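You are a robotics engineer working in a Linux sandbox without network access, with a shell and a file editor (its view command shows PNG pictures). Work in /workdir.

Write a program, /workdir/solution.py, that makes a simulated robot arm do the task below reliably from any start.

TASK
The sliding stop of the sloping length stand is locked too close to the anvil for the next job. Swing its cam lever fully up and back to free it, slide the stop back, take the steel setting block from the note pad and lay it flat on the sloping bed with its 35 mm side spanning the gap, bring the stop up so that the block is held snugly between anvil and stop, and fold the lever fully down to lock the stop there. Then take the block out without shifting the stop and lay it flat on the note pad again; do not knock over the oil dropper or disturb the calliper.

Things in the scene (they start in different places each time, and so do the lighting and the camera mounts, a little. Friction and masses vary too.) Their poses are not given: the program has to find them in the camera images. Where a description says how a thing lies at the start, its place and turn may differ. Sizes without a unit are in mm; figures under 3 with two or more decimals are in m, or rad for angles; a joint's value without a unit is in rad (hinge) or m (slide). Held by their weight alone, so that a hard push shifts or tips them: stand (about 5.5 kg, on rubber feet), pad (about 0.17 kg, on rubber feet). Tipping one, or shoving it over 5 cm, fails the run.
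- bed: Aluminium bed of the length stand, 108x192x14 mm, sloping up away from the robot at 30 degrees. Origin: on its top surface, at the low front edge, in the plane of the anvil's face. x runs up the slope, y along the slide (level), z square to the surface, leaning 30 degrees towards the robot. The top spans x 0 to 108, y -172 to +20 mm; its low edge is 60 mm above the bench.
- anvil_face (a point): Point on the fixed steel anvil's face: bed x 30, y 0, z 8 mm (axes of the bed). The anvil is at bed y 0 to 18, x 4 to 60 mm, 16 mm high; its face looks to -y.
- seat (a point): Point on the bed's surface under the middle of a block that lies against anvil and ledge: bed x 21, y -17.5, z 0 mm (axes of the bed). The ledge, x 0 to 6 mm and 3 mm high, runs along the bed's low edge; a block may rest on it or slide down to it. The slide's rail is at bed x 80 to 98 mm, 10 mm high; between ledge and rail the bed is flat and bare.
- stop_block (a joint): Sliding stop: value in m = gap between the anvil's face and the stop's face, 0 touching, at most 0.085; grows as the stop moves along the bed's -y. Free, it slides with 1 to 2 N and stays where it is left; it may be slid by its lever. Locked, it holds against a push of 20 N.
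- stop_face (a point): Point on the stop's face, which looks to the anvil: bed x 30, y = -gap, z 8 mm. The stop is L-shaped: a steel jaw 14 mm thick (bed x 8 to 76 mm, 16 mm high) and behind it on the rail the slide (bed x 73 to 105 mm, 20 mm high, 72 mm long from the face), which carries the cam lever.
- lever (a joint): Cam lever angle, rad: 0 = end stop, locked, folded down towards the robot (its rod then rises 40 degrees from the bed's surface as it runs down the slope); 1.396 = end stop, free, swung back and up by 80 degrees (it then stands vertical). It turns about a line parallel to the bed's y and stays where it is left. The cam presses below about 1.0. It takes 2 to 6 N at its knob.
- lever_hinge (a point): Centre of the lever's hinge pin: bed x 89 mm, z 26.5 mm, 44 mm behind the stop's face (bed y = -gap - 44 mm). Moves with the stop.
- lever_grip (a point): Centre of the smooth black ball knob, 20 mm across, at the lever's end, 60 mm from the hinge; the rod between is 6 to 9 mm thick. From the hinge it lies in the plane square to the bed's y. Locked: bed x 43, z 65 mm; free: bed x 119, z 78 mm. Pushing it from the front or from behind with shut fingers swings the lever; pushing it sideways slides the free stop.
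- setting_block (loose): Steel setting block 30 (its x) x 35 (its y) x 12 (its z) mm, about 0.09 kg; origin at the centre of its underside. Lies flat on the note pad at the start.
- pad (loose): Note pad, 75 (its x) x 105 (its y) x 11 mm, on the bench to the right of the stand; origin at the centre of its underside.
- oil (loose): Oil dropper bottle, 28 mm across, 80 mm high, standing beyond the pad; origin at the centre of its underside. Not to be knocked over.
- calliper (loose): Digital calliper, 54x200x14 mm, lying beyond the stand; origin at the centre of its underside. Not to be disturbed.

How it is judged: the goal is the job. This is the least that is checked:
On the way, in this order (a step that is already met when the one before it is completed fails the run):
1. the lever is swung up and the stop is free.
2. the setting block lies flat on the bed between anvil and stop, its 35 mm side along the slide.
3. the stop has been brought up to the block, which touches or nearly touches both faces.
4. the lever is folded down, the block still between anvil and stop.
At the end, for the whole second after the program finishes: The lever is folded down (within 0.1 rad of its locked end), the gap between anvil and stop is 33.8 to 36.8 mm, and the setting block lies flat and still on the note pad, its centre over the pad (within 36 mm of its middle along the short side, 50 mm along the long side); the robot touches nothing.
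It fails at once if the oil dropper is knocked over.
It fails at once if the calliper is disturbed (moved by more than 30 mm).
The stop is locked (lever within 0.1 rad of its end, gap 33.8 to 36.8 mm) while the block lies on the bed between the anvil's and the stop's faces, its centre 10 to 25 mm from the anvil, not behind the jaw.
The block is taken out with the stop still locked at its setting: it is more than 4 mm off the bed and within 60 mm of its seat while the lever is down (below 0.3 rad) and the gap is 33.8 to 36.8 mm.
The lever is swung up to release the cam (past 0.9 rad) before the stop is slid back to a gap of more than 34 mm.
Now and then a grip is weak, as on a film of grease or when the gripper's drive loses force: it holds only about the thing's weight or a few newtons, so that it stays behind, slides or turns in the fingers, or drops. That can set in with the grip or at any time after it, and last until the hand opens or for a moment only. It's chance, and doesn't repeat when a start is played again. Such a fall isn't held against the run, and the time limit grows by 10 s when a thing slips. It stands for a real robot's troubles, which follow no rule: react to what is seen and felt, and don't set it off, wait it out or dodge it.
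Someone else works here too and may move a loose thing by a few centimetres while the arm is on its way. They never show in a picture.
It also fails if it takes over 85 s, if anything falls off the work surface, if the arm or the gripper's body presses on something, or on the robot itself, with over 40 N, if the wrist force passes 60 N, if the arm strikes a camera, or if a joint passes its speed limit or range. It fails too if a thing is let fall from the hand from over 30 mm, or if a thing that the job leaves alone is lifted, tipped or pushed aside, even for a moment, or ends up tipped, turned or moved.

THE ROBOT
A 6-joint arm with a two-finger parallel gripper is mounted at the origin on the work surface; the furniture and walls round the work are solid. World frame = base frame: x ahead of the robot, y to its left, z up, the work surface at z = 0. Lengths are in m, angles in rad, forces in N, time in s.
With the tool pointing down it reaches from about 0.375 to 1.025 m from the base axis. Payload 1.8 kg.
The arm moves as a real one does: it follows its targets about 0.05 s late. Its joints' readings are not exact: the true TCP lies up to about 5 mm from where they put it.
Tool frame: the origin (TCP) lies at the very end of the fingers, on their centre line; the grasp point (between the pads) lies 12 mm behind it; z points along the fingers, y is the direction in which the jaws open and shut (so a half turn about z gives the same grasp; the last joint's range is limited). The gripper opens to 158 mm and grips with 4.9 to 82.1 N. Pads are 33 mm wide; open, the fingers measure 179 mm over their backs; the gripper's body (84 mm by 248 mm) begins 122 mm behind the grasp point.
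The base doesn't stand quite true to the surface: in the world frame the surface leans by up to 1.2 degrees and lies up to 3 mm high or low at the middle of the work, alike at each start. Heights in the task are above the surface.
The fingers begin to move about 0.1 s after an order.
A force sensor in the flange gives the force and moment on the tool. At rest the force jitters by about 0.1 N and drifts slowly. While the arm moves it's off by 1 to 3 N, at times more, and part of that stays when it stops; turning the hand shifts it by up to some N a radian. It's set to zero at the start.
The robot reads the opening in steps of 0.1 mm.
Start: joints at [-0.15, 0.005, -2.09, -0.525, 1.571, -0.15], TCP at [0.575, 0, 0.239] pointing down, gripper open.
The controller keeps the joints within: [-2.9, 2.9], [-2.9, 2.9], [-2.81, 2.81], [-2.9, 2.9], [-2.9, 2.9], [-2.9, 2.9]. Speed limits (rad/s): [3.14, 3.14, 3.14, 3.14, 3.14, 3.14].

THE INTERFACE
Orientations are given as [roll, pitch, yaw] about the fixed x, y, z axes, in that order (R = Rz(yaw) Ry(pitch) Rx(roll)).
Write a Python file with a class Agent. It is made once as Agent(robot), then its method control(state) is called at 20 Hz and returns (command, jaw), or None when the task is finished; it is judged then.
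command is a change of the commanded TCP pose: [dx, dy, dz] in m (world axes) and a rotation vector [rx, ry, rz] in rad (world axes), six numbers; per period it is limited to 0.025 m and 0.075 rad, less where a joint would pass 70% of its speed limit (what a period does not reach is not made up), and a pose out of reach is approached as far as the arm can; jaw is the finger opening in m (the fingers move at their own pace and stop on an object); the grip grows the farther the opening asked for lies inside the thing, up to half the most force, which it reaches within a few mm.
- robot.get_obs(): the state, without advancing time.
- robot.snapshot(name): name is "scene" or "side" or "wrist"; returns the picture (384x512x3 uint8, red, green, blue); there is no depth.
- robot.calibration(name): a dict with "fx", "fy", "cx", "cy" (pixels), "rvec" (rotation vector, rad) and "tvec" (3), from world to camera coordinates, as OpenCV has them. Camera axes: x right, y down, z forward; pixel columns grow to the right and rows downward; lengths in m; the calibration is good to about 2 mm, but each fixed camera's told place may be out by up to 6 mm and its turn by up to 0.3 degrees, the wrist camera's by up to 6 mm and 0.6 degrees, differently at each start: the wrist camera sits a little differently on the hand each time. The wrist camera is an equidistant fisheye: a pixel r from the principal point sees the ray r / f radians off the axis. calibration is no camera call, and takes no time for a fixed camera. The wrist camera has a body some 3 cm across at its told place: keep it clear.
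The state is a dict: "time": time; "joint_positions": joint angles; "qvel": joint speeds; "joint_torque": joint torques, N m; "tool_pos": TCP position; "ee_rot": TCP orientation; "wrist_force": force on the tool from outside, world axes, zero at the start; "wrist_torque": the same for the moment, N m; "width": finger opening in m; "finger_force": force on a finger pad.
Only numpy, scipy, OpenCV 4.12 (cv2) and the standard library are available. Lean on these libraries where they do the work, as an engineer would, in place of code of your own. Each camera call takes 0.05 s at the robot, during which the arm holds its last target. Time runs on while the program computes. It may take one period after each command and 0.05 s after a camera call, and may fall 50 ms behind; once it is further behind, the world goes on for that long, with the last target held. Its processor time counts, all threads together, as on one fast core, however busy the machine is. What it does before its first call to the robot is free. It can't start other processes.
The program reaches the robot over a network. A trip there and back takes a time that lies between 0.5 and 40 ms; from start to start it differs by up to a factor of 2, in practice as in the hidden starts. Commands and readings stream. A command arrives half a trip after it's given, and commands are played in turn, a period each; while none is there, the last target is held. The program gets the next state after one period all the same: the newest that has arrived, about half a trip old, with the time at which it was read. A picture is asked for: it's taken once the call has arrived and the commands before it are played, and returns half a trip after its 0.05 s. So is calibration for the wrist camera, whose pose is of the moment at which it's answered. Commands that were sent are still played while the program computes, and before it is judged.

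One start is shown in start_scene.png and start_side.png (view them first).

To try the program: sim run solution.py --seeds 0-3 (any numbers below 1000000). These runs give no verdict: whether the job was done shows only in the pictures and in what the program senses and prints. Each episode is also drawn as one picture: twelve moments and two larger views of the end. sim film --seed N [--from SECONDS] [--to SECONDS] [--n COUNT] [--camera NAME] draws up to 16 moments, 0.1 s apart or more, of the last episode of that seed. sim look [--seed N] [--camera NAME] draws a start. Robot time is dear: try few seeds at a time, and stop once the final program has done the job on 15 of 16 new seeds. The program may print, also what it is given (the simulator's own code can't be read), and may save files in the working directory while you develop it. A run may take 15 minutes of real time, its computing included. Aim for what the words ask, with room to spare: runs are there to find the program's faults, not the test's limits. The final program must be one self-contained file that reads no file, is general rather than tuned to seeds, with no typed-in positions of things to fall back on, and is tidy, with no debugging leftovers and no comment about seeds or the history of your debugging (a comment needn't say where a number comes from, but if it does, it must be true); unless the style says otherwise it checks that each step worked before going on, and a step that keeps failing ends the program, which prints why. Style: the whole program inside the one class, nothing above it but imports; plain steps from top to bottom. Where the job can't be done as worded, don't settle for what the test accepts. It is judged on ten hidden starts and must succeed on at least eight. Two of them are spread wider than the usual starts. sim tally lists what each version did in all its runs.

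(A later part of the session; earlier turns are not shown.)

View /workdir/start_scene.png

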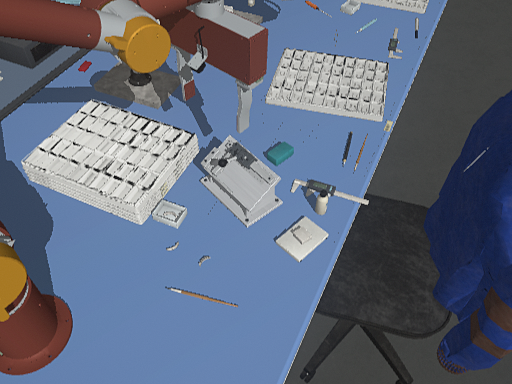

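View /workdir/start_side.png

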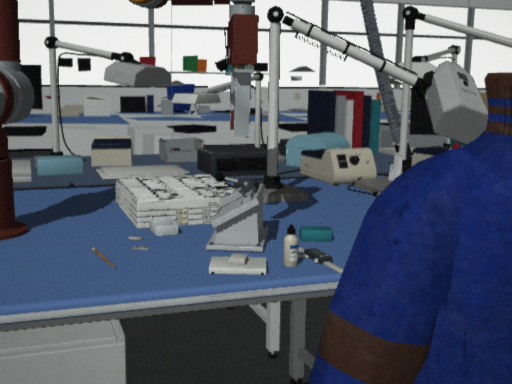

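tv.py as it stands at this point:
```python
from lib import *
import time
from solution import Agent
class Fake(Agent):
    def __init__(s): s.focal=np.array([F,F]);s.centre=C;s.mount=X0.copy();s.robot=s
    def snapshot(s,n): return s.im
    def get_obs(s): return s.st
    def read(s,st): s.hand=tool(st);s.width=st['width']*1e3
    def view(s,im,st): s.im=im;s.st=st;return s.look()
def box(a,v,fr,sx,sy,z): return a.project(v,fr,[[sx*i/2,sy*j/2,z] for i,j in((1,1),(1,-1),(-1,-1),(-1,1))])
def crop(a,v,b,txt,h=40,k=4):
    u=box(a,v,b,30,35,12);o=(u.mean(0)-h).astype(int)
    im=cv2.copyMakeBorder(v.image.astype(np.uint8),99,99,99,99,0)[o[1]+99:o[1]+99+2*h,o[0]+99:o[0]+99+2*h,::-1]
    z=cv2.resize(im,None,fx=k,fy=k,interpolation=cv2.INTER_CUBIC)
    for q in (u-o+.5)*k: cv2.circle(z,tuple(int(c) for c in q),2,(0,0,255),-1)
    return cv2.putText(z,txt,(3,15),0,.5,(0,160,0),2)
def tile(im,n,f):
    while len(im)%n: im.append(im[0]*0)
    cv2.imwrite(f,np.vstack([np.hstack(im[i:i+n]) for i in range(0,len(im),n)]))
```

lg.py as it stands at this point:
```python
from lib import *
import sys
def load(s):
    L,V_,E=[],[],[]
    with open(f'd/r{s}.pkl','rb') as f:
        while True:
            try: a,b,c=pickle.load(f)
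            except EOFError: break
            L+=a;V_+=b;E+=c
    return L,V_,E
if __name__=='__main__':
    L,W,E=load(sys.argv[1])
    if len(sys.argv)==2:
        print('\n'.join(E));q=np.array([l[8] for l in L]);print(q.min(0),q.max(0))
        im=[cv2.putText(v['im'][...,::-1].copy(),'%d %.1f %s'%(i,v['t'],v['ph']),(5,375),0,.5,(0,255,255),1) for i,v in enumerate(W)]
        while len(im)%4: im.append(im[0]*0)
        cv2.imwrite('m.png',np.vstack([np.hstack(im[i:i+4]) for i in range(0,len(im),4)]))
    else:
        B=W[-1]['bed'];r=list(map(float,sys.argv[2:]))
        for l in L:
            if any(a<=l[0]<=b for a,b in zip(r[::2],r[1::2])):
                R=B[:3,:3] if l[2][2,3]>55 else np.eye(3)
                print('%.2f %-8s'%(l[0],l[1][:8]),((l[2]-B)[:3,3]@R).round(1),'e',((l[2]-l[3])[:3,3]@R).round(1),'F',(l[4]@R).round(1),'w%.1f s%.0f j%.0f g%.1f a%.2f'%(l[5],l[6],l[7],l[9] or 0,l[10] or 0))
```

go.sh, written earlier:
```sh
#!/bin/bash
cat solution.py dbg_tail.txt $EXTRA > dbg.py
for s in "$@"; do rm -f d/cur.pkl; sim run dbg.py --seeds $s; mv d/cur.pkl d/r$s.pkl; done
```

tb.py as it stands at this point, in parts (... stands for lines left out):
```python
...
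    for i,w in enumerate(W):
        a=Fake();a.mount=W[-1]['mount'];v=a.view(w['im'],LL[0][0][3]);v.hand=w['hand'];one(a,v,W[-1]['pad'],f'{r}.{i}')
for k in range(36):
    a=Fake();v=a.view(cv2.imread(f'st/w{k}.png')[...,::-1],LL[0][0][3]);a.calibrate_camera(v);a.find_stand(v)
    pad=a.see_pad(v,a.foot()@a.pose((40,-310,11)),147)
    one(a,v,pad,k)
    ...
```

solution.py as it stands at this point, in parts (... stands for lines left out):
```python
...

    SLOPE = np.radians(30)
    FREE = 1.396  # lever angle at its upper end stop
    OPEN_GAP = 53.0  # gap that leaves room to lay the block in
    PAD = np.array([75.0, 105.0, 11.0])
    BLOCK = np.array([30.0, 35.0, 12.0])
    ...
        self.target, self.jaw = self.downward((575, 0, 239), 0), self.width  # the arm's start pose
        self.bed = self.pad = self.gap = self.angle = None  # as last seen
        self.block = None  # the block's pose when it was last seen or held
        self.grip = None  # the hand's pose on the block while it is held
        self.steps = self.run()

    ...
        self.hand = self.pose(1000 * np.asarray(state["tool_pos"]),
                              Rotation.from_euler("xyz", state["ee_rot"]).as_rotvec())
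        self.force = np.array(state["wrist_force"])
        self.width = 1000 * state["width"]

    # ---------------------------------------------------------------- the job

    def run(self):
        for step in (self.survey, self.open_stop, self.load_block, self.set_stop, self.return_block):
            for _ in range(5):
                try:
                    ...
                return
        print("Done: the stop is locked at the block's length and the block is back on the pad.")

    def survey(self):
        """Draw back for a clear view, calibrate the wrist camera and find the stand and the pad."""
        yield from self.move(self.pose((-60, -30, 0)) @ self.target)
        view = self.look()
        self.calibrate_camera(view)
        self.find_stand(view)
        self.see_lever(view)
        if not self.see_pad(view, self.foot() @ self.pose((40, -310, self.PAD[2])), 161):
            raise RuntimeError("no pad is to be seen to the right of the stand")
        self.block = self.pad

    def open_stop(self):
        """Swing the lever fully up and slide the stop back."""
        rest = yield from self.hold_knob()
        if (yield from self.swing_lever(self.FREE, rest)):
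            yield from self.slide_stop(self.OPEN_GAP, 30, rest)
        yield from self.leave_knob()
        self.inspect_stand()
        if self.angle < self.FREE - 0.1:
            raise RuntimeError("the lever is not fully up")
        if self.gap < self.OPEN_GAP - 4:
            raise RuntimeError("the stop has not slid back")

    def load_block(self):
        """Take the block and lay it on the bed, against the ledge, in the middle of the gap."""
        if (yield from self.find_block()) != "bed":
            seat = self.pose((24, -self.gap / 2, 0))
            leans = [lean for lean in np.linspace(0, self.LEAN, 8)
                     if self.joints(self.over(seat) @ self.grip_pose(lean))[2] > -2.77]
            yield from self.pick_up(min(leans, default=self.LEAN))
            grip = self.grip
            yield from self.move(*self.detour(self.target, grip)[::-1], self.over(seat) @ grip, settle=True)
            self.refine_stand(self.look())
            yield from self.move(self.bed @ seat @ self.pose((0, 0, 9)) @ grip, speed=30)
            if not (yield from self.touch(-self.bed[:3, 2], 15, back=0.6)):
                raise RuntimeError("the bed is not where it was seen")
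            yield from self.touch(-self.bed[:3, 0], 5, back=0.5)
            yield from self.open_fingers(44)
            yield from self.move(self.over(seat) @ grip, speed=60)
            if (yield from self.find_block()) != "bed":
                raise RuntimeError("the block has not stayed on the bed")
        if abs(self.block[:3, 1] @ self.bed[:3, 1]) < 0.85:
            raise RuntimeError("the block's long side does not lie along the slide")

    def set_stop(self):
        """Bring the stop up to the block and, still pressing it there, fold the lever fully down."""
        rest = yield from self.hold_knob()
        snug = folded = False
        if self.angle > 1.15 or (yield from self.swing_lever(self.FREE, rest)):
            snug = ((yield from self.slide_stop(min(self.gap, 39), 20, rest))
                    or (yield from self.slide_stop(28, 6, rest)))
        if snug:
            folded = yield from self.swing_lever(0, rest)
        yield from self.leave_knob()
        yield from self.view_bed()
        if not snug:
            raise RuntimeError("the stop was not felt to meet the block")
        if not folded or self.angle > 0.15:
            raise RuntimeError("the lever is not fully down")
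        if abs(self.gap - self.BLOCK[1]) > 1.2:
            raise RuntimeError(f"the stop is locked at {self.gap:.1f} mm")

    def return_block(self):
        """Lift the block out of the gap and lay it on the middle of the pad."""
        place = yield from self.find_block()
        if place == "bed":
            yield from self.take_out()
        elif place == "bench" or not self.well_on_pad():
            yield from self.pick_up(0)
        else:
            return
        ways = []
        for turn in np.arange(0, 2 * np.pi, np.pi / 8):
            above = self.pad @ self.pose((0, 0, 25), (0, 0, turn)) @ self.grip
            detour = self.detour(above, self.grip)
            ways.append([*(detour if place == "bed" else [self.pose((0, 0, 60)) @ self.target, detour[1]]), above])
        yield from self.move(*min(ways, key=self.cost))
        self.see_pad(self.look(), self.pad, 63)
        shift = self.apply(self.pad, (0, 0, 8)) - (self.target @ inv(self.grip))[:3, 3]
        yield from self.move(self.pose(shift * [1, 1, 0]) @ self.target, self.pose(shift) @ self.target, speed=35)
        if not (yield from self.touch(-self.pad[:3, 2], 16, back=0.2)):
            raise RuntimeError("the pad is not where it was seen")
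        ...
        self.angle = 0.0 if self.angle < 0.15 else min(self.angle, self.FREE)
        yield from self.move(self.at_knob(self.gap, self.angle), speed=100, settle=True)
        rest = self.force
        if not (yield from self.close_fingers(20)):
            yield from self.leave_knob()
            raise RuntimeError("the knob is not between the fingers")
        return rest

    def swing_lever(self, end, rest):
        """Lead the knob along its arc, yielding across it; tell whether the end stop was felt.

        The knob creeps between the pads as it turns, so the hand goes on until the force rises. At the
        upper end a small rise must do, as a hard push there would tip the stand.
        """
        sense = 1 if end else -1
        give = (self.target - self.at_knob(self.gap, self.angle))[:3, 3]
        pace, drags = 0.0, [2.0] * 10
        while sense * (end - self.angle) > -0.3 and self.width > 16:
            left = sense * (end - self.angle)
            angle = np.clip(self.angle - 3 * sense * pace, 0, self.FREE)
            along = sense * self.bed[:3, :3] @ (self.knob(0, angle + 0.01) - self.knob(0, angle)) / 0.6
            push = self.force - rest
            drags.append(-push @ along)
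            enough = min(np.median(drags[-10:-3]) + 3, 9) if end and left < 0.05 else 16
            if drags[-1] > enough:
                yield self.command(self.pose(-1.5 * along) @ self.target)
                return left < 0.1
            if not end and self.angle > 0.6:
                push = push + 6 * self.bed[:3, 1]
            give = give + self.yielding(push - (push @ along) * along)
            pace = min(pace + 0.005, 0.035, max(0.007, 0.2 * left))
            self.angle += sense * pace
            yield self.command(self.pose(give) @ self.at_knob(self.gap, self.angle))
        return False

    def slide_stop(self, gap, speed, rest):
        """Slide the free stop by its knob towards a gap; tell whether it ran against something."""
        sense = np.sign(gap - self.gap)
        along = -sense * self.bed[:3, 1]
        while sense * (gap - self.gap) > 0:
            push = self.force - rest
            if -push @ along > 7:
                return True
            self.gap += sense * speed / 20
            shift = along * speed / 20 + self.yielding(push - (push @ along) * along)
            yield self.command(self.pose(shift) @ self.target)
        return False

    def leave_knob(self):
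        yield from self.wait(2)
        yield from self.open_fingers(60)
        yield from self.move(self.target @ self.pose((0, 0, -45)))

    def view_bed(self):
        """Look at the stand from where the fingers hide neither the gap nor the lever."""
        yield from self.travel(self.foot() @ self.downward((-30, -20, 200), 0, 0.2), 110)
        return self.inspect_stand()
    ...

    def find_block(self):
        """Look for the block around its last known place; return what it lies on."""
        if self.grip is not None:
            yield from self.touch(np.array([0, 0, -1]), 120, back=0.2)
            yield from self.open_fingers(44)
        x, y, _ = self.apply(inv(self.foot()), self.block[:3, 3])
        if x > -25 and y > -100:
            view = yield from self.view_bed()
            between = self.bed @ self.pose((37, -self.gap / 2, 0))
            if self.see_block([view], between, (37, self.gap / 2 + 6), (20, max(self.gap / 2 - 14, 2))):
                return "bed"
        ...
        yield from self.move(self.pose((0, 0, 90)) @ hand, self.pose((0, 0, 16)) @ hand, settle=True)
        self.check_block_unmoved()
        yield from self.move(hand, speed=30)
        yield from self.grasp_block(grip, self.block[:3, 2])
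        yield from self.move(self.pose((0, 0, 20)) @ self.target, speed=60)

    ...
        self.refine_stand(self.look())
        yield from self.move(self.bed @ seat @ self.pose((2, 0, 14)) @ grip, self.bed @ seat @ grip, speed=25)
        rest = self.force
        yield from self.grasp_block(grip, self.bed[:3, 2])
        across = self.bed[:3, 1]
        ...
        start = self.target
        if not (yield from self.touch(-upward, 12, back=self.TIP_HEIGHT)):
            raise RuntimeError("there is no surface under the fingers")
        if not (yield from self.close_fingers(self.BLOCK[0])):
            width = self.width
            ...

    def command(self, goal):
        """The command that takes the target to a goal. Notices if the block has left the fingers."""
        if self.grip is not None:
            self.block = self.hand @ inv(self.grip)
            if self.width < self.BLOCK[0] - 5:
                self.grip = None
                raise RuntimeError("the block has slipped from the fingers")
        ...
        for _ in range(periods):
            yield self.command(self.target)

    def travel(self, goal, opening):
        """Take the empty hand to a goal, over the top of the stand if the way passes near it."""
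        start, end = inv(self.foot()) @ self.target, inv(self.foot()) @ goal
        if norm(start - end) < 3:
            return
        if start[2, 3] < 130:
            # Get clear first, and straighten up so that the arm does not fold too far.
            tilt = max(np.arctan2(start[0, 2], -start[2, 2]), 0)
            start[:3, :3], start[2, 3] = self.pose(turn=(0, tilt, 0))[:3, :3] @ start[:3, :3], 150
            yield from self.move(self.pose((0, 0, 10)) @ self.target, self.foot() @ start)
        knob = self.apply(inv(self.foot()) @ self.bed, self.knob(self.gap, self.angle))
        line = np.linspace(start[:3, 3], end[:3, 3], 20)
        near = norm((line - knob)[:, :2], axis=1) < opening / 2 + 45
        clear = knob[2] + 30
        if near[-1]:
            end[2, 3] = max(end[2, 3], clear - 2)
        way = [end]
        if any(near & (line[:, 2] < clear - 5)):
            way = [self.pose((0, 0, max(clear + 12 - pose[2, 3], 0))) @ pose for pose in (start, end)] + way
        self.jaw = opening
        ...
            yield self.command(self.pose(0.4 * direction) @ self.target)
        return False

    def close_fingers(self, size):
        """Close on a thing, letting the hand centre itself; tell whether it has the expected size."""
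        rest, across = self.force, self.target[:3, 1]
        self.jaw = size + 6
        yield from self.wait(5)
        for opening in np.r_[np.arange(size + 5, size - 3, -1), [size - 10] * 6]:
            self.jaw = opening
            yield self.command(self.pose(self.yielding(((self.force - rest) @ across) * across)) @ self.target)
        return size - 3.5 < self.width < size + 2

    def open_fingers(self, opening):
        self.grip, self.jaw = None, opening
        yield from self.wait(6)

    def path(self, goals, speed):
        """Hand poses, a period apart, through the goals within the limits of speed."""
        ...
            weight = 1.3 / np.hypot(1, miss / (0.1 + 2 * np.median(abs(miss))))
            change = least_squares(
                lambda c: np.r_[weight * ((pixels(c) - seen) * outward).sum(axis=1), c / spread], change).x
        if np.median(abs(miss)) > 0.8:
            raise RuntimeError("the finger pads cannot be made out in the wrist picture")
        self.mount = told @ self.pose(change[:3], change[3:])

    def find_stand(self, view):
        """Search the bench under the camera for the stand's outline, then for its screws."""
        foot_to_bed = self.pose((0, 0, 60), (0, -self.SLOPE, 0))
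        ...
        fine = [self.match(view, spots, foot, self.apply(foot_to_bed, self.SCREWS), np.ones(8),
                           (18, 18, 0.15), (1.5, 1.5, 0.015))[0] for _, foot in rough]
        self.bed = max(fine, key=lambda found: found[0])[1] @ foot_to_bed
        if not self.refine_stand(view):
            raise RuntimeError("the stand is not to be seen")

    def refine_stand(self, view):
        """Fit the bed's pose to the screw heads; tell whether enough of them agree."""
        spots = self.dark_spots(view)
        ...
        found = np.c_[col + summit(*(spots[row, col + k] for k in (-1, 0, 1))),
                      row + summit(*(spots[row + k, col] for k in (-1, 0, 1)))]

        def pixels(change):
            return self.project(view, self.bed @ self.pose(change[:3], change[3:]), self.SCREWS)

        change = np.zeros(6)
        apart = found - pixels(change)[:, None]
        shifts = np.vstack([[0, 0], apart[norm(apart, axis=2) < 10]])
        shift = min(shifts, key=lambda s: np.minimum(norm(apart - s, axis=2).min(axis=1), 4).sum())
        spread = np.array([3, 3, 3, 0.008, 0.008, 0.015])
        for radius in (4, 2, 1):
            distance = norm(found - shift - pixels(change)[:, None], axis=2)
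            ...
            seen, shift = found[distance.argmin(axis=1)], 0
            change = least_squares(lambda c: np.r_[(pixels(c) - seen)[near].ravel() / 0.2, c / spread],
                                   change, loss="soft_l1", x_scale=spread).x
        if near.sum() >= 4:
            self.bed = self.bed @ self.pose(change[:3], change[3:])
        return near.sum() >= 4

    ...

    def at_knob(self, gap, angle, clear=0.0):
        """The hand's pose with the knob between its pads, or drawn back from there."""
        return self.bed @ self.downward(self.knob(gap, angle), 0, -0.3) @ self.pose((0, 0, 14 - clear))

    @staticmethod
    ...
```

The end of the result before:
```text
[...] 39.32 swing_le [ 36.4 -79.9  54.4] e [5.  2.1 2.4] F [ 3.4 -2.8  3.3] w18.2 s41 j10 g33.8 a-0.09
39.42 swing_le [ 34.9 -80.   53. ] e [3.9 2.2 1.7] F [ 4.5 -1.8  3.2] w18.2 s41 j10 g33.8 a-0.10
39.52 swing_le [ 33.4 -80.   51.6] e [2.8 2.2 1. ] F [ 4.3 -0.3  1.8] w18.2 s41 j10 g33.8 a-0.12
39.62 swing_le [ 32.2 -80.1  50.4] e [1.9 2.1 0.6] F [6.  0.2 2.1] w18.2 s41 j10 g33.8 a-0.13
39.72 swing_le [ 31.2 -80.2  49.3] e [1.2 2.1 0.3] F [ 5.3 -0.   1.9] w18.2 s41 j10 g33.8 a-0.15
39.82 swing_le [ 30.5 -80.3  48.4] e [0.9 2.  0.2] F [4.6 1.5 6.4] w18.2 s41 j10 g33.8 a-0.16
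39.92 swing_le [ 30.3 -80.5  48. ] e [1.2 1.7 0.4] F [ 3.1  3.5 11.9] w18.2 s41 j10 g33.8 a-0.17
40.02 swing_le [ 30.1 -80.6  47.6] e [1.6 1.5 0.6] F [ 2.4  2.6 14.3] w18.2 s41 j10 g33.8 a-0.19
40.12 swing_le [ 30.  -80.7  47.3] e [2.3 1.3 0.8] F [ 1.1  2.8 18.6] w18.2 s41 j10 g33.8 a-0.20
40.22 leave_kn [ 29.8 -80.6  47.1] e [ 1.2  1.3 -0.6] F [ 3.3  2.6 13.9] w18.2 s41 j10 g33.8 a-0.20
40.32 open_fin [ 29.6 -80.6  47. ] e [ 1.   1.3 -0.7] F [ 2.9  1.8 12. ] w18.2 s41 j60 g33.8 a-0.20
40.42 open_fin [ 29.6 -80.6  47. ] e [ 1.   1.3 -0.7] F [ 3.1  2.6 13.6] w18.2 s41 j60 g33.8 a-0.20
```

```bash
cd /workdir; cat > ed.py <<'E'
import re
class S:
    def __init__(s): s.t=open('solution.py').read()
    def rep(s,a,b):
        assert s.t.count(a)==1,(s.t.count(a),a)
        s.t=s.t.replace(a,b)
    def fn(s,name,b):
        i=s.t.index('    def %s('%name);m=re.search(r'\n\n    (def |@|# -----)',s.t[i:])
        s.t=s.t[:i]+b.strip('\n')+(s.t[i+m.start():] if m else '\n')
    def save(s): open('solution.py','w').write(s.t)
E
python3 - <<'E'
from ed import S
s=S()
s.rep('''        self.width = 1000 * state["width"]
''','''        self.width, self.squeeze = 1000 * state["width"], state["finger_force"]
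''')
s.rep('''        self.grip = None  # the hand''','''        self.seated = False  # whether the block is taken to lie in the closed gap
        self.grip = None  # the hand''')
s.fn('survey','''
    def survey(self):
        """Calibrate the wrist camera and find the stand, its lever and the pad."""
        view = self.look()
        if not (self.calibrate_camera(view) and self.find_stand(view)):
            yield from self.move(self.pose((-25, -25, 0)) @ self.target)
            raise RuntimeError("the finger pads or the stand cannot be made out")
        yield from self.move(self.foot() @ self.downward((0, -100, 235), 0))
        if not self.see_pad(self.inspect_stand(), self.foot() @ self.pose((40, -310, self.PAD[2])), 175):
            raise RuntimeError("no pad is to be seen to the right of the stand")
        self.block = self.pad
''')
s.fn('load_block','''
    def load_block(self):
        """Take the block and lay it on the bed, just above the ledge, in the middle of the gap."""
        seat = self.pose((24, -self.gap / 2, 0))
        if self.grip is None and (yield from self.find_block()) != "bed":
            leans = [lean for lean in np.linspace(0, self.LEAN, 8)
                     if self.joints(self.over(seat) @ self.grip_pose(lean))[2] > -2.77]
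            yield from self.pick_up(min(leans, default=self.LEAN), self.over(seat))
        if self.grip is not None:
            yield from self.move(*self.way_round(self.target, self.over(seat) @ self.grip, self.grip), settle=True)
            self.refine_stand(self.look())
            yield from self.put_down(self.bed @ seat)
            if (yield from self.find_block()) != "bed":
                raise RuntimeError("the block has not stayed on the bed")
        if abs(self.block[:3, 1] @ self.bed[:3, 1]) < 0.85:
            raise RuntimeError("the block's long side does not lie along the slide")
''')
s.fn('set_stop','''
    def set_stop(self):
        """Bring the stop up to the block and, still pressing it there, fold the lever fully down."""
        rest = yield from self.hold_knob()
        snug = folded = False
        if self.angle > 1.15 or (yield from self.swing_lever(self.FREE, rest)):
            snug = ((yield from self.slide_stop(min(self.gap, 41), 20, rest))
                    or (yield from self.slide_stop(31, 8, rest)))
        if snug:
            folded = yield from self.swing_lever(0, rest)
        yield from self.leave_knob()
        if not snug:
            raise RuntimeError("the stop was not felt to meet the block")
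        if abs(self.gap - self.BLOCK[1]) > 1.5:
            raise RuntimeError(f"the stop stands at {self.gap:.1f} mm")
        if folded:
            self.see_lever((yield from self.hover_over_gap()))
        if not folded or self.angle > 0.12:
            raise RuntimeError("the lever is not fully down")
        self.seated = True
''')
s.fn('return_block','''
    def return_block(self):
        """Lift the block out of the gap and lay it on the middle of the pad."""
        if self.grip is None:
            place = "bed" if self.seated else (yield from self.find_block())
            if place == "pad" and self.well_on_pad():
                return
            yield from self.take_out() if place == "bed" else self.pick_up(0, self.pad)
        ways = [self.way_round(self.target, self.pad @ self.pose((0, 0, 25), (0, 0, turn)) @ self.grip, self.grip)
                for turn in np.arange(0, 2 * np.pi, np.pi / 8)]
        yield from self.move(*min(ways, key=self.cost))
        self.see_pad(self.look(), self.pad, 63)
        place = self.target @ inv(self.grip)
        place[:3, 3] = self.pad[:3, 3]
        yield from self.put_down(place)
        if (yield from self.find_block()) != "pad" or not self.well_on_pad():
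            raise RuntimeError("the block does not lie on the pad")
''')
s.rep('''        yield from self.leave_knob()
        self.inspect_stand()
''','''        yield from self.leave_knob()
''')
s.fn('swing_lever','''
    def swing_lever(self, end, rest):
        """Lead the knob along its arc, yielding across it; tell whether the end stop was felt.

        The knob creeps between the pads as it turns, so the hand goes on until the force rises. At the
        upper end a small rise must do, as a hard push there would tip the stand.
        """
        sense, side = (1 if end else -1), self.bed[:3, 1]
        pace, drags = 0.0, [2.0] * 12
        for _ in range(160):
            angle = self.held_lever()[1]
            left = sense * (end - angle)
            if left < -0.3 or self.width < 16:
                break
            rise = np.radians(40) + np.clip(angle, 0, self.FREE)
            along = sense * self.bed[:3, :3] @ [np.sin(rise), 0, np.cos(rise)]
            push = self.force - rest
            drags.append(-push @ along)
            enough = min(np.median(drags[-12:-4]) + 2.5, 9) if end and left < 0.05 else 15
            if min(drags[-2:]) > enough:
                yield self.command(self.pose(-2 * along) @ self.target)
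                return left < 0.05
            press = 3.5 * side if not end and angle > 0.5 else 0
            pace = min(pace + 0.3, 1.8, max(0.5, 8 * left))
            shift = (pace * along + self.yielding(push, np.cross(along, side), 0.04)
                     + self.yielding(push + press, side, 0.08))
            yield self.command(self.pose(shift) @ self.target)
        return False
''')
s.fn('slide_stop','''
    def slide_stop(self, gap, speed, rest):
        """Slide the free stop by its knob towards a gap; tell whether it ran against something."""
        sense = np.sign(gap - self.held_lever()[0])
        along = -sense * self.bed[:3, 1]
        for _ in range(80):
            push = self.force - rest
            if -push @ along > 6 + speed / 10:
                return True
            if sense * (gap - self.held_lever()[0]) < 0:
                break
            shift = along * speed / 20 + sum(self.yielding(push, self.bed[:3, axis], 0.04) for axis in (0, 2))
            yield self.command(self.pose(shift) @ self.target)
        return False

    def held_lever(self):
        """The gap and the lever's angle, going by where the hand holds the knob."""
        x, y, z = self.apply(inv(self.bed) @ self.hand, (0, 0, -self.KNOB_DEPTH))
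        return -44 - y, np.arctan2(z - 26.5, 89 - x) - np.radians(40)
''')
s.rep('14 - clear','self.KNOB_DEPTH - clear')
s.rep('''    OPEN_GAP = 53.0''','''    KNOB_DEPTH = 14.0  # the held knob's centre behind the fingertips
    OPEN_GAP = 50.0''')
s.rep('''        yield from self.move(self.target @ self.pose((0, 0, -45)))
''','''        yield from self.move(self.target @ self.pose((0, 0, -45)))
        self.inspect_stand()
''')
s.fn('view_bed','@@');s.rep('@@\n\n','')
s.rep('''        if self.grip is not None:
            yield from self.touch(np.array([0, 0, -1]), 120, back=0.2)
            yield from self.open_fingers(44)
''','')
s.rep('''            view = yield from self.view_bed()
''','''            yield from self.travel(self.foot() @ self.downward((-10, -20, 225), 0, 0.1), 110)
            view = self.inspect_stand()
''')
s.fn('pick_up','''
    def pick_up(self, least_lean, goal):
        """Lift the block off a level surface, with the grip that gives the best way to its goal."""
        def cost(hand, grip):
            return self.cost([hand, *self.way_round(hand, goal @ grip, grip)]) + 300 * grip[2, 2]

        options = [(self.block @ self.pose(turn=(0, 0, turn)) @ grip, grip)
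                   for turn in (0, np.pi) for flip in (0, np.pi)
                   for grip in (self.grip_pose(least_lean, flip), self.grip_pose(self.LEAN, flip))]
        hand, grip = min(options, key=lambda option: cost(*option))
        self.jaw = 56
        yield from self.move(self.pose((0, 0, 90)) @ hand, self.pose((0, 0, 18)) @ hand, settle=True)
        self.check_block_unmoved()
        yield from self.grasp_block(self.block, grip)
        yield from self.move(self.pose((0, 0, 20)) @ self.target, speed=60)
''')
s.fn('take_out','''
    def hover_over_gap(self):
        """Hold the open, leaning hand just above the block in the closed gap; return the view from there."""
        grip = self.grip_pose(self.LEAN)
        way = [self.foot() @ self.pose((-10, -10, 170)) @ grip, self.over(self.snug_seat()) @ grip]
        self.jaw = 50
        distance = norm((way[1] - self.target)[:3, 3])
        if distance > 50:
            yield from self.move(*way, settle=True)
        elif distance > 4:
            yield from self.move(way[1], speed=60, settle=True)
        view = self.look()
        self.refine_stand(view)
        return view

    def take_out(self):
        """Reach into the closed gap with the corners of the pads and lift the block clear of it."""
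        yield from self.hover_over_gap()
        rest, self.seated = self.force, False
        yield from self.grasp_block(self.bed @ self.snug_seat(), self.grip_pose(self.LEAN))
        rises = np.minimum(0.2 * np.arange(1, 24), 1)
        for rise, height in zip(rises, rises.cumsum()):
            self.seated = height < 14  # a block that slips from this low drops back into its seat
            shift = rise * self.bed[:3, :3] @ [0.2, 0, 1] + self.yielding(self.force - rest, self.bed[:3, 1], 0.05)
            yield self.command(self.pose(shift) @ self.target)
''')
s.fn('grasp_block','''
    def grasp_block(self, block, grip):
        """Feel for the surface beside the block, rise to the gripping height and close on its short side."""
        start = self.target
        height = yield from self.lower(block @ grip, block[:3, 2], back=self.TIP_HEIGHT + 0.5)
        if height > 6 or not (yield from self.close_fingers(self.BLOCK[0])):
            width = self.width
            yield from self.open_fingers(50)
            yield from self.move(start, speed=60)
            raise RuntimeError(f"the fingers did not grip the block's short side (opening {width:.1f} mm)")
        self.grip = grip

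    def put_down(self, block):
        """Lower the held block to a pose until it touches, let go and lift the hand off it."""
        yield from self.lower(block @ self.grip, block[:3, 2], back=0.8)
        yield from self.open_fingers(46)
        yield from self.move(self.pose(8 * block[:3, 2] + [0, 0, 12]) @ self.target, speed=80)

    def snug_seat(self):
        """The block's pose in the closed gap, in the bed's axes."""
        return self.pose((np.clip(self.apply(inv(self.bed), self.block[:3, 3])[0], 21.5, 40), -self.BLOCK[1] / 2, 0))
''')
s.fn('detour','''
    def way_round(self, start, goal, grip):
        """Hand poses that take the block low round the front of the stand, from one hand pose to another."""
        way = []
        for hand in (start, goal):
            block = inv(self.foot()) @ hand @ inv(grip)
            if block[2, 2] < 0.97:
                block = self.pose((-65, -20, 110))  # level, in front of the gap
            else:
                block[:3, 3] = min(block[0, 3], -45), max(block[1, 3], -245), 90
            way.append(self.foot() @ block @ grip)
        return [*way, goal]
''')
s.fn('travel','''
    def travel(self, goal, opening):
        """Take the empty hand to a goal, over the top of the lever if the way passes near it."""
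        start, end = inv(self.foot()) @ self.target, inv(self.foot()) @ goal
        way = []
        if start[2, 3] < 130:
            # Get clear first, and straighten up so that the arm does not fold too far.
            tilt = max(np.arctan2(start[0, 2], -start[2, 2]), 0)
            start[:3, :3], start[2, 3] = self.pose(turn=(0, tilt, 0))[:3, :3] @ start[:3, :3], 150
            yield from self.move(self.foot() @ start)
        knob = self.apply(inv(self.foot()) @ self.bed, self.knob(self.gap, self.angle))
        line = np.linspace(start[:3, 3], end[:3, 3], 20) - knob
        if any((norm(line[:, :2], axis=1) < opening / 2 + 45) & (line[:, 2] < 22)):
            way = [self.pose((0, 0, max(knob[2] + 40 - pose[2, 3], 0))) @ pose for pose in (start, end)]
            way[0][:3, :3] = self.between(start, end, [0.4])[0, :3, :3]
        self.jaw = opening
        yield from self.move(*[self.foot() @ pose for pose in way], goal)
''')
s.fn('touch','''
    def lower(self, goal, upward, back):
        """Descend on a goal until something is felt and stand back from it; return its height over the goal."""
        height = (self.target - goal)[:3, 3] @ upward
        above = self.pose(height * upward) @ goal
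        if norm((above - self.target)[:3, 3]) > 1.5:
            yield from self.move(self.pose(-2 * upward) @ above, speed=80)
            height -= 2
        pushes = [self.force @ upward] * 4
        while height > -9:
            pushes.append(self.force @ upward)
            if pushes[-1] - np.median(pushes[-14:]) > (3 if height < 4 else 5):
                height = (self.hand - goal)[:3, 3] @ upward
                for share in (0.4, 0.7, 1, 1):
                    yield self.command(self.pose((height + share * back) * upward) @ goal)
                return height
            height -= min(0.2 * (len(pushes) - 4), np.clip(0.12 * height, 0.4, 1.1))
            yield self.command(self.pose(height * upward) @ goal)
        yield from self.move(above, speed=60)
        raise RuntimeError("nothing was felt where a surface was seen")
''')
s.fn('close_fingers','''
    def close_fingers(self, size):
        """Close on a thing, letting the hand centre itself; tell whether it is held firmly and has that size."""
        rest = self.force
        for _ in range(2):
            for opening in np.r_[[size + 6] * 5, np.arange(size + 5, size - 3, -1), [size - 10] * 6]:
                self.jaw = opening
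                yield self.command(self.pose(self.yielding(self.force - rest, self.target[:3, 1], 0.05)) @ self.target)
            if not size - 3.5 < self.width < size + 2:
                break
            if self.squeeze > 25:
                return True
        return False
''')
s.fn('yielding','''
    def yielding(force, direction, gain):
        """The shift in one period with which the hand gives way to a force along a direction."""
        push = force @ direction
        return direction * np.sign(push) * np.clip(gain * (abs(push) - 1.5), 0, 0.6)
''')
s.rep('''        if np.median(abs(miss)) > 0.8:
            raise RuntimeError("the finger pads cannot be made out in the wrist picture")
        self.mount = told @ self.pose(change[:3], change[3:])
''','''        if np.median(abs(miss)) > 0.8:
            return False
        self.mount = told @ self.pose(change[:3], change[3:])
        return True
''')
s.rep('''        if not self.refine_stand(view):
            raise RuntimeError("the stand is not to be seen")
''','''        return self.refine_stand(view, 0.012, 4)
''')
s.rep('def refine_stand(self, view):','def refine_stand(self, view, turn_spread=0.002, least=3):')
s.t=s.t.replace('near.sum() >= 4','near.sum() >= least')
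s.rep('''        def pixels(change):
            return self.project(view, self.bed @ self.pose(change[:3], change[3:]), self.SCREWS)
''','''        # Leave out the screws that the bed hides, wholly or in part.
        eye = self.apply(inv(self.bed), (view.hand @ self.mount)[:3, 3])
        sight = np.linspace(self.SCREWS, eye, 200)
        screws = self.SCREWS[~(abs(sight - [54, -76, -7]) < [59, 101, 8]).all(axis=2).any(axis=0)]

        def pixels(change):
            return self.project(view, self.bed @ self.pose(change[:3], change[3:]), screws)
''')
s.rep('spread = np.array([3, 3, 3, 0.008, 0.008, 0.015])','spread = np.repeat([1 + 200 * turn_spread, turn_spread], 3)')
s.save()
d=open('dbg_tail.txt').read().replace("n=='touch'","n=='lower'");open('dbg_tail.txt','w').write(d)
E
cat > ts.py <<'E'
from tv import *
from lg import load
R=[]
for k in range(36):
    a=Fake();v=a.view(cv2.imread(f'st/w{k}.png')[...,::-1],LL[0][0][3]);ok=a.calibrate_camera(v),a.find_stand(v);R.append(Vd(a.foot()))
    if not all(ok): print(k,ok)
    if k==0:
        for w in load(0)[1]:
            if 'pick' in w['ph'] or w['ph'].endswith(('find_block','return_block')): continue
            v=a.view(w['im'],LL[0][0][3]);v.hand=w['hand'];ok=a.refine_stand(v);a.see_lever(v);print(w['ph'],ok,Vd(a.foot()),a.gap,round(a.angle,2))
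R=np.array(R);print(R.mean(0),R.std(0),R.min(0),R.max(0))
E
OMP_NUM_THREADS=1 python3 ts.py; ./go.sh 25; python3 lg.py 25
```

View /workdir/m.png

```text
/survey True [494.    20.33   7.05   1.39  -0.01  -1.69] 19.0 -0.1
/open_stop/hold_knob True [493.34  18.94   6.07   1.42   0.03  -1.64] 18.25 -0.1
/open_stop False [493.34  18.94   6.07   1.42   0.03  -1.64] 56.5 1.36
/load_block True [493.65  19.47   5.62   1.44   0.01  -1.71] 58.5 1.32
/load_block/find_block/view_bed True [493.74  18.79   6.59   1.46   0.03  -1.67] 58.0 1.34
/set_stop/hold_knob True [493.65  20.47   6.37   1.46   0.04  -1.69] 58.25 1.36
/set_stop/view_bed True [493.34  20.48   6.13   1.48   0.07  -1.59] 35.0 0.04
/return_block/find_block/view_bed True [492.54  19.18   5.87   1.52   0.09  -1.62] 35.0 0.02
/return_block/take_out True [493.76  19.93   4.2    1.43   0.1   -1.38] 34.75 0.0
/return_block/find_block/view_bed True [493.23  19.8    6.16   1.49   0.11  -1.53] 35.0 0.02
/return_block/take_out True [493.5   19.88   4.32   1.4    0.12  -1.32] 34.75 0.0
[500.82  -7.23   5.13   1.08   0.05  -8.4 ] [25.38 28.46  0.78  0.2   0.3   8.28] [428.38 -72.44   3.72   0.67  -0.53 -20.32] [568.75  36.58   7.13   1.55   0.66   4.96]
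seed 25: stopped at 95.01 s: out of time (95.01 s, 5.22 s of it while the program computed)
  peaks (forces smoothed over 0.04 s; joint_speed as a share of its limit): {'wrist_N': 19.56, 'joint_speed': 0.59}
  printed:
    load_block: the block has not stayed on the bed.
    set_stop: the lever is not fully down.
    set_stop: the stop was not felt to meet the block.
seed 25 drawn, picture: /workdir/pics/film_7_25.png
1 run
  0.1-  0.1   refine_stand -> True | [462.6 -25.6  64.6   1.4 -30.2  -0.7]
  0.1-  1.2   move -> None
  1.3-  1.3   refine_stand -> True | [464.6 -27.8  66.2   1.4 -30.3  -0.8]
  1.3-  1.3   see_lever -> None | gap 10.2 ang -0.10
  1.3-  1.3   see_pad -> True | [ 461.3 -299.6   11.3   -0.2   -1.2   87. ]
  0.0-  1.3  survey -> None
  1.3-  2.3     move -> None
  1.3-  2.3    travel -> None
  2.4-  2.4    refine_stand -> True | [463.7 -27.   65.8   1.4 -30.3  -0.7]
  2.4-  2.4    see_lever -> None | gap 11.5 ang -0.10
  2.4-  3.9    move -> None
  3.9-  4.8    close_fingers -> True | w=18.2 sq=41
  1.3-  4.8   hold_knob -> [-1.18  0.42  0.3 ]
  4.8-  9.6   swing_lever -> True | gap 11.5 ang 0.00
  9.6- 10.8   slide_stop -> False | gap 11.5 ang 0.00
 10.9- 11.2    open_fingers -> None
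 11.2- 11.8    move -> None
 11.9- 11.9    refine_stand -> False | [463.7 -27.   65.8   1.4 -30.3  -0.7]
 11.9- 11.9    see_lever -> None | gap 52.5 ang 1.40
 10.8- 11.9   leave_knob -> None
  1.3- 11.9  open_stop -> None
 11.9- 13.4     move -> None
 11.9- 13.4    travel -> None
 13.5- 14.4     move -> None
 13.5- 14.4    travel -> None
 14.5- 14.5    see_pad -> True | [ 464.2 -301.8   11.3   -0.2   -1.2   85.8]
 14.5- 14.5    see_block -> True | [ 467.8 -306.1   11.2   -1.2   -0.3  153.3] [0.61 0.82 0.6  0.86 0.32 0.6  0.6  0.86 0.32 0.6 ]
 11.9- 14.5   find_block -> pad
 14.5- 17.8    move -> None
 17.8- 17.8     see_pad -> True | [ 463.2 -301.6   11.3   -0.2   -1.2   85.8]
 17.8- 17.8    check_block_unmoved -> None | [ 467.8 -306.1   11.2   -1.2   -0.3  153.3] [0.32 0.32]
 17.8- 21.0      move -> None
 17.8- 23.0     lower -> -4.29
 23.0- 23.9     close_fingers -> True | w=29.1 sq=41
 17.8- 23.9    grasp_block -> None
 23.9- 24.7    move -> None
 14.5- 24.7   pick_up -> None
 24.7- 29.5   move -> None
 29.5- 29.5   refine_stand -> True | [464.2 -27.2  62.6   1.4 -30.3  -0.7]
 29.5- 30.0     move -> None
 29.5- 31.6    lower -> -0.15 | [ 30.  -30.5  -0.2  -0.3  -0.1   0. ]
 31.6- 31.9    open_fingers -> None
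 31.9- 32.5    move -> None
 29.5- 32.5   put_down -> None
 32.5- 33.8     move -> None
 33.8- 35.5     move -> None
 32.5- 35.5    travel -> None
 35.6- 35.6    refine_stand -> True | [464.2 -27.3  66.    1.4 -30.3  -0.9]
 35.6- 35.6    see_lever -> None | gap 57.5 ang 1.38
 35.6- 35.6    see_block -> False | [490.2 -58.   76.9   1.2 -30.4  -0.7] [0.21 0.22 0.2 ]
 35.6- 37.0     move -> None
 35.6- 37.0    travel -> None
 37.1- 38.4     move -> None
 37.1- 38.4    travel -> None
 38.5- 38.5    see_pad -> True | [ 462.4 -298.5   11.4   -0.2   -1.2   85.8]
 38.5- 38.5    see_block -> False | [490.2 -58.   76.9   1.2 -30.4  -0.7] [ 0.15 -0.04  0.14 -0.05  0.06 -0.07 -0.16 -0.04 -0.17 -0.06]
 38.5- 38.5    see_block -> True | [384.4 -61.4   4.8  -1.3  -0.1 162.9] [0.74 0.81 0.75 0.81 0.57 0.47 0.75 0.81 0.56 0.47]
 32.5- 38.5   find_block -> bench
 11.9- 38.5  load_block -> EXC the block has not stayed on the bed
 38.5- 41.0     move -> None
 38.5- 41.0    travel -> None
 41.1- 42.5     move -> None
 41.1- 42.5    travel -> None
 42.5- 42.5    see_pad -> True | [ 461.3 -300.5   11.3   -0.2   -1.2   85.8]
 42.5- 42.5    see_block -> False | [384.4 -61.4   4.8  -1.3  -0.1 162.9] [-0.01  0.01 -0.02 -0.2  -0.05 -0.21 -0.2  -0.1  -0.21 -0.1 ]
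 42.5- 42.5    see_block -> True | [384.4 -62.5   4.8   1.3   0.1 -15.5] [0.71 0.79 0.73 0.82 0.48 0.57 0.73 0.83 0.5  0.56]
 38.5- 42.5   find_block -> bench
 42.5- 46.4    move -> None
 46.4- 46.4    check_block_unmoved -> None | [384.4 -62.5   4.8   1.3   0.1 -15.5] [0.75]
 46.4- 48.8     lower -> -6.49
 48.8- 49.8     close_fingers -> True | w=29.0 sq=41
 46.4- 49.8    grasp_block -> None
 49.8- 50.5    move -> None
 42.5- 50.5   pick_up -> None
 50.5- 52.8   move -> None
 52.8- 52.8   refine_stand -> True | [464.6 -26.5  62.9   1.4 -30.3  -0.8]
 52.8- 53.3     move -> None
 52.8- 54.6    lower -> 4.04 | [ 23.8 -29.1   3.9  -0.1   0.    0. ]
 54.6- 54.9    open_fingers -> None
 54.9- 55.5    move -> None
 52.8- 55.5   put_down -> None
 55.5- 56.8     move -> None
 56.8- 58.5     move -> None
 55.5- 58.5    travel -> None
 58.6- 58.6    refine_stand -> True | [464.3 -27.3  65.8   1.4 -30.3  -0.9]
 58.6- 58.6    see_lever -> None | gap 57.2 ang 1.38
 58.6- 58.6    see_block -> True | [488.4 -55.8  79.3   1.4 -30.3  -0.9] [0.43 0.44 0.27]
 55.5- 58.6   find_block -> bed
 38.5- 58.6  load_block -> None
 58.6- 59.6     move -> None
 58.6- 59.6    travel -> None
 59.7- 59.7    refine_stand -> True | [463.9 -27.5  65.    1.5 -30.3  -0.9]
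 59.7- 59.7    see_lever -> None | gap 57.0 ang 1.40
 59.7- 60.7    move -> None
 60.7- 61.7    close_fingers -> True | w=18.2 sq=41
 58.6- 61.7   hold_knob -> [-0.74  0.38  0.46]
 61.7- 62.6   slide_stop -> False | gap 57.0 ang 1.40
 62.6- 63.6   slide_stop -> True | gap 57.0 ang 1.40
 63.6- 67.0   swing_lever -> False | gap 57.0 ang 1.40
 67.1- 67.4    open_fingers -> None
 67.4- 68.0    move -> None
 68.0- 68.0    refine_stand -> True | [464.2 -27.3  66.2   1.4 -30.3  -0.8]
 68.0- 68.0    see_lever -> None | gap 35.2 ang 0.14
 67.0- 68.0   leave_knob -> None
 58.6- 68.0  set_stop -> EXC the lever is not fully down
 68.0- 68.7     move -> None
 68.0- 68.7    travel -> None
 68.8- 68.8    refine_stand -> True | [463.3 -26.9  65.2   1.5 -30.2  -0.8]
 68.8- 68.8    see_lever -> None | gap 35.8 ang 0.18
 68.8- 69.7    move -> None
 69.7- 70.7    close_fingers -> True | w=18.2 sq=41
 68.0- 70.7   hold_knob -> [0.07 0.19 1.26]
 70.7- 74.7   swing_lever -> False | gap 35.8 ang 0.18
 74.8- 75.1    open_fingers -> None
 75.1- 75.7    move -> None
 75.7- 75.7    refine_stand -> False | [463.3 -26.9  65.2   1.5 -30.2  -0.8]
 75.7- 75.7    see_lever -> None | gap 36.0 ang 1.24
 74.7- 75.7   leave_knob -> None
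 68.0- 75.7  set_stop -> EXC the stop was not felt to meet the block
 75.7- 76.3     move -> None
 75.7- 76.3    travel -> None
 76.3- 76.3    refine_stand -> True | [464.2 -26.5  65.6   1.5 -30.2  -0.8]
 76.3- 76.3    see_lever -> None | gap 35.8 ang 1.24
 76.3- 77.4    move -> None
 77.4- 78.4    close_fingers -> True | w=18.2 sq=41
 75.7- 78.4   hold_knob -> [-0.39 -0.11  1.27]
 78.4- 78.5   slide_stop -> False | gap 35.8 ang 1.24
 78.5- 78.8   slide_stop -> True | gap 35.8 ang 1.24
 78.8- 82.6   swing_lever -> True | gap 35.8 ang 1.24
 82.7- 83.0    open_fingers -> None
 83.0- 83.6    move -> None
 83.7- 83.7    refine_stand -> True | [464.6 -27.5  66.6   1.5 -30.2  -0.8]
 83.7- 83.7    see_lever -> None | gap 35.2 ang 0.02
 82.6- 83.7   leave_knob -> None
 83.7- 86.8    move -> None
 86.8- 86.8    refine_stand -> True | [464.2 -26.3  62.9   1.5 -30.3  -0.7]
 83.7- 86.8   hover_over_gap -> 
 86.8- 86.8   see_lever -> None | gap 34.2 ang 0.02
 75.7- 86.8  set_stop -> None
 87.0- 87.0     refine_stand -> True | [464.2 -26.4  62.7   1.5 -30.3  -0.6]
 86.8- 87.0    hover_over_gap -> 
 87.0- 87.5      move -> None
 87.0- 89.5     lower -> -2.02
 89.5- 90.5     close_fingers -> True | w=28.0 sq=41
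 87.0- 90.5    grasp_block -> None
 86.8- 91.6   take_out -> None
 91.6- 94.0   move -> None
 94.1- 94.1   see_pad -> True | [ 464.4 -299.7   11.3   -0.1   -1.3   84.7]
 94.1- 94.5     move -> None
[-0.98 -0.33 -2.81 -2.53  0.93 -2.12] [ 0.08  0.89 -2.04 -0.49  2.02  1.77]
```

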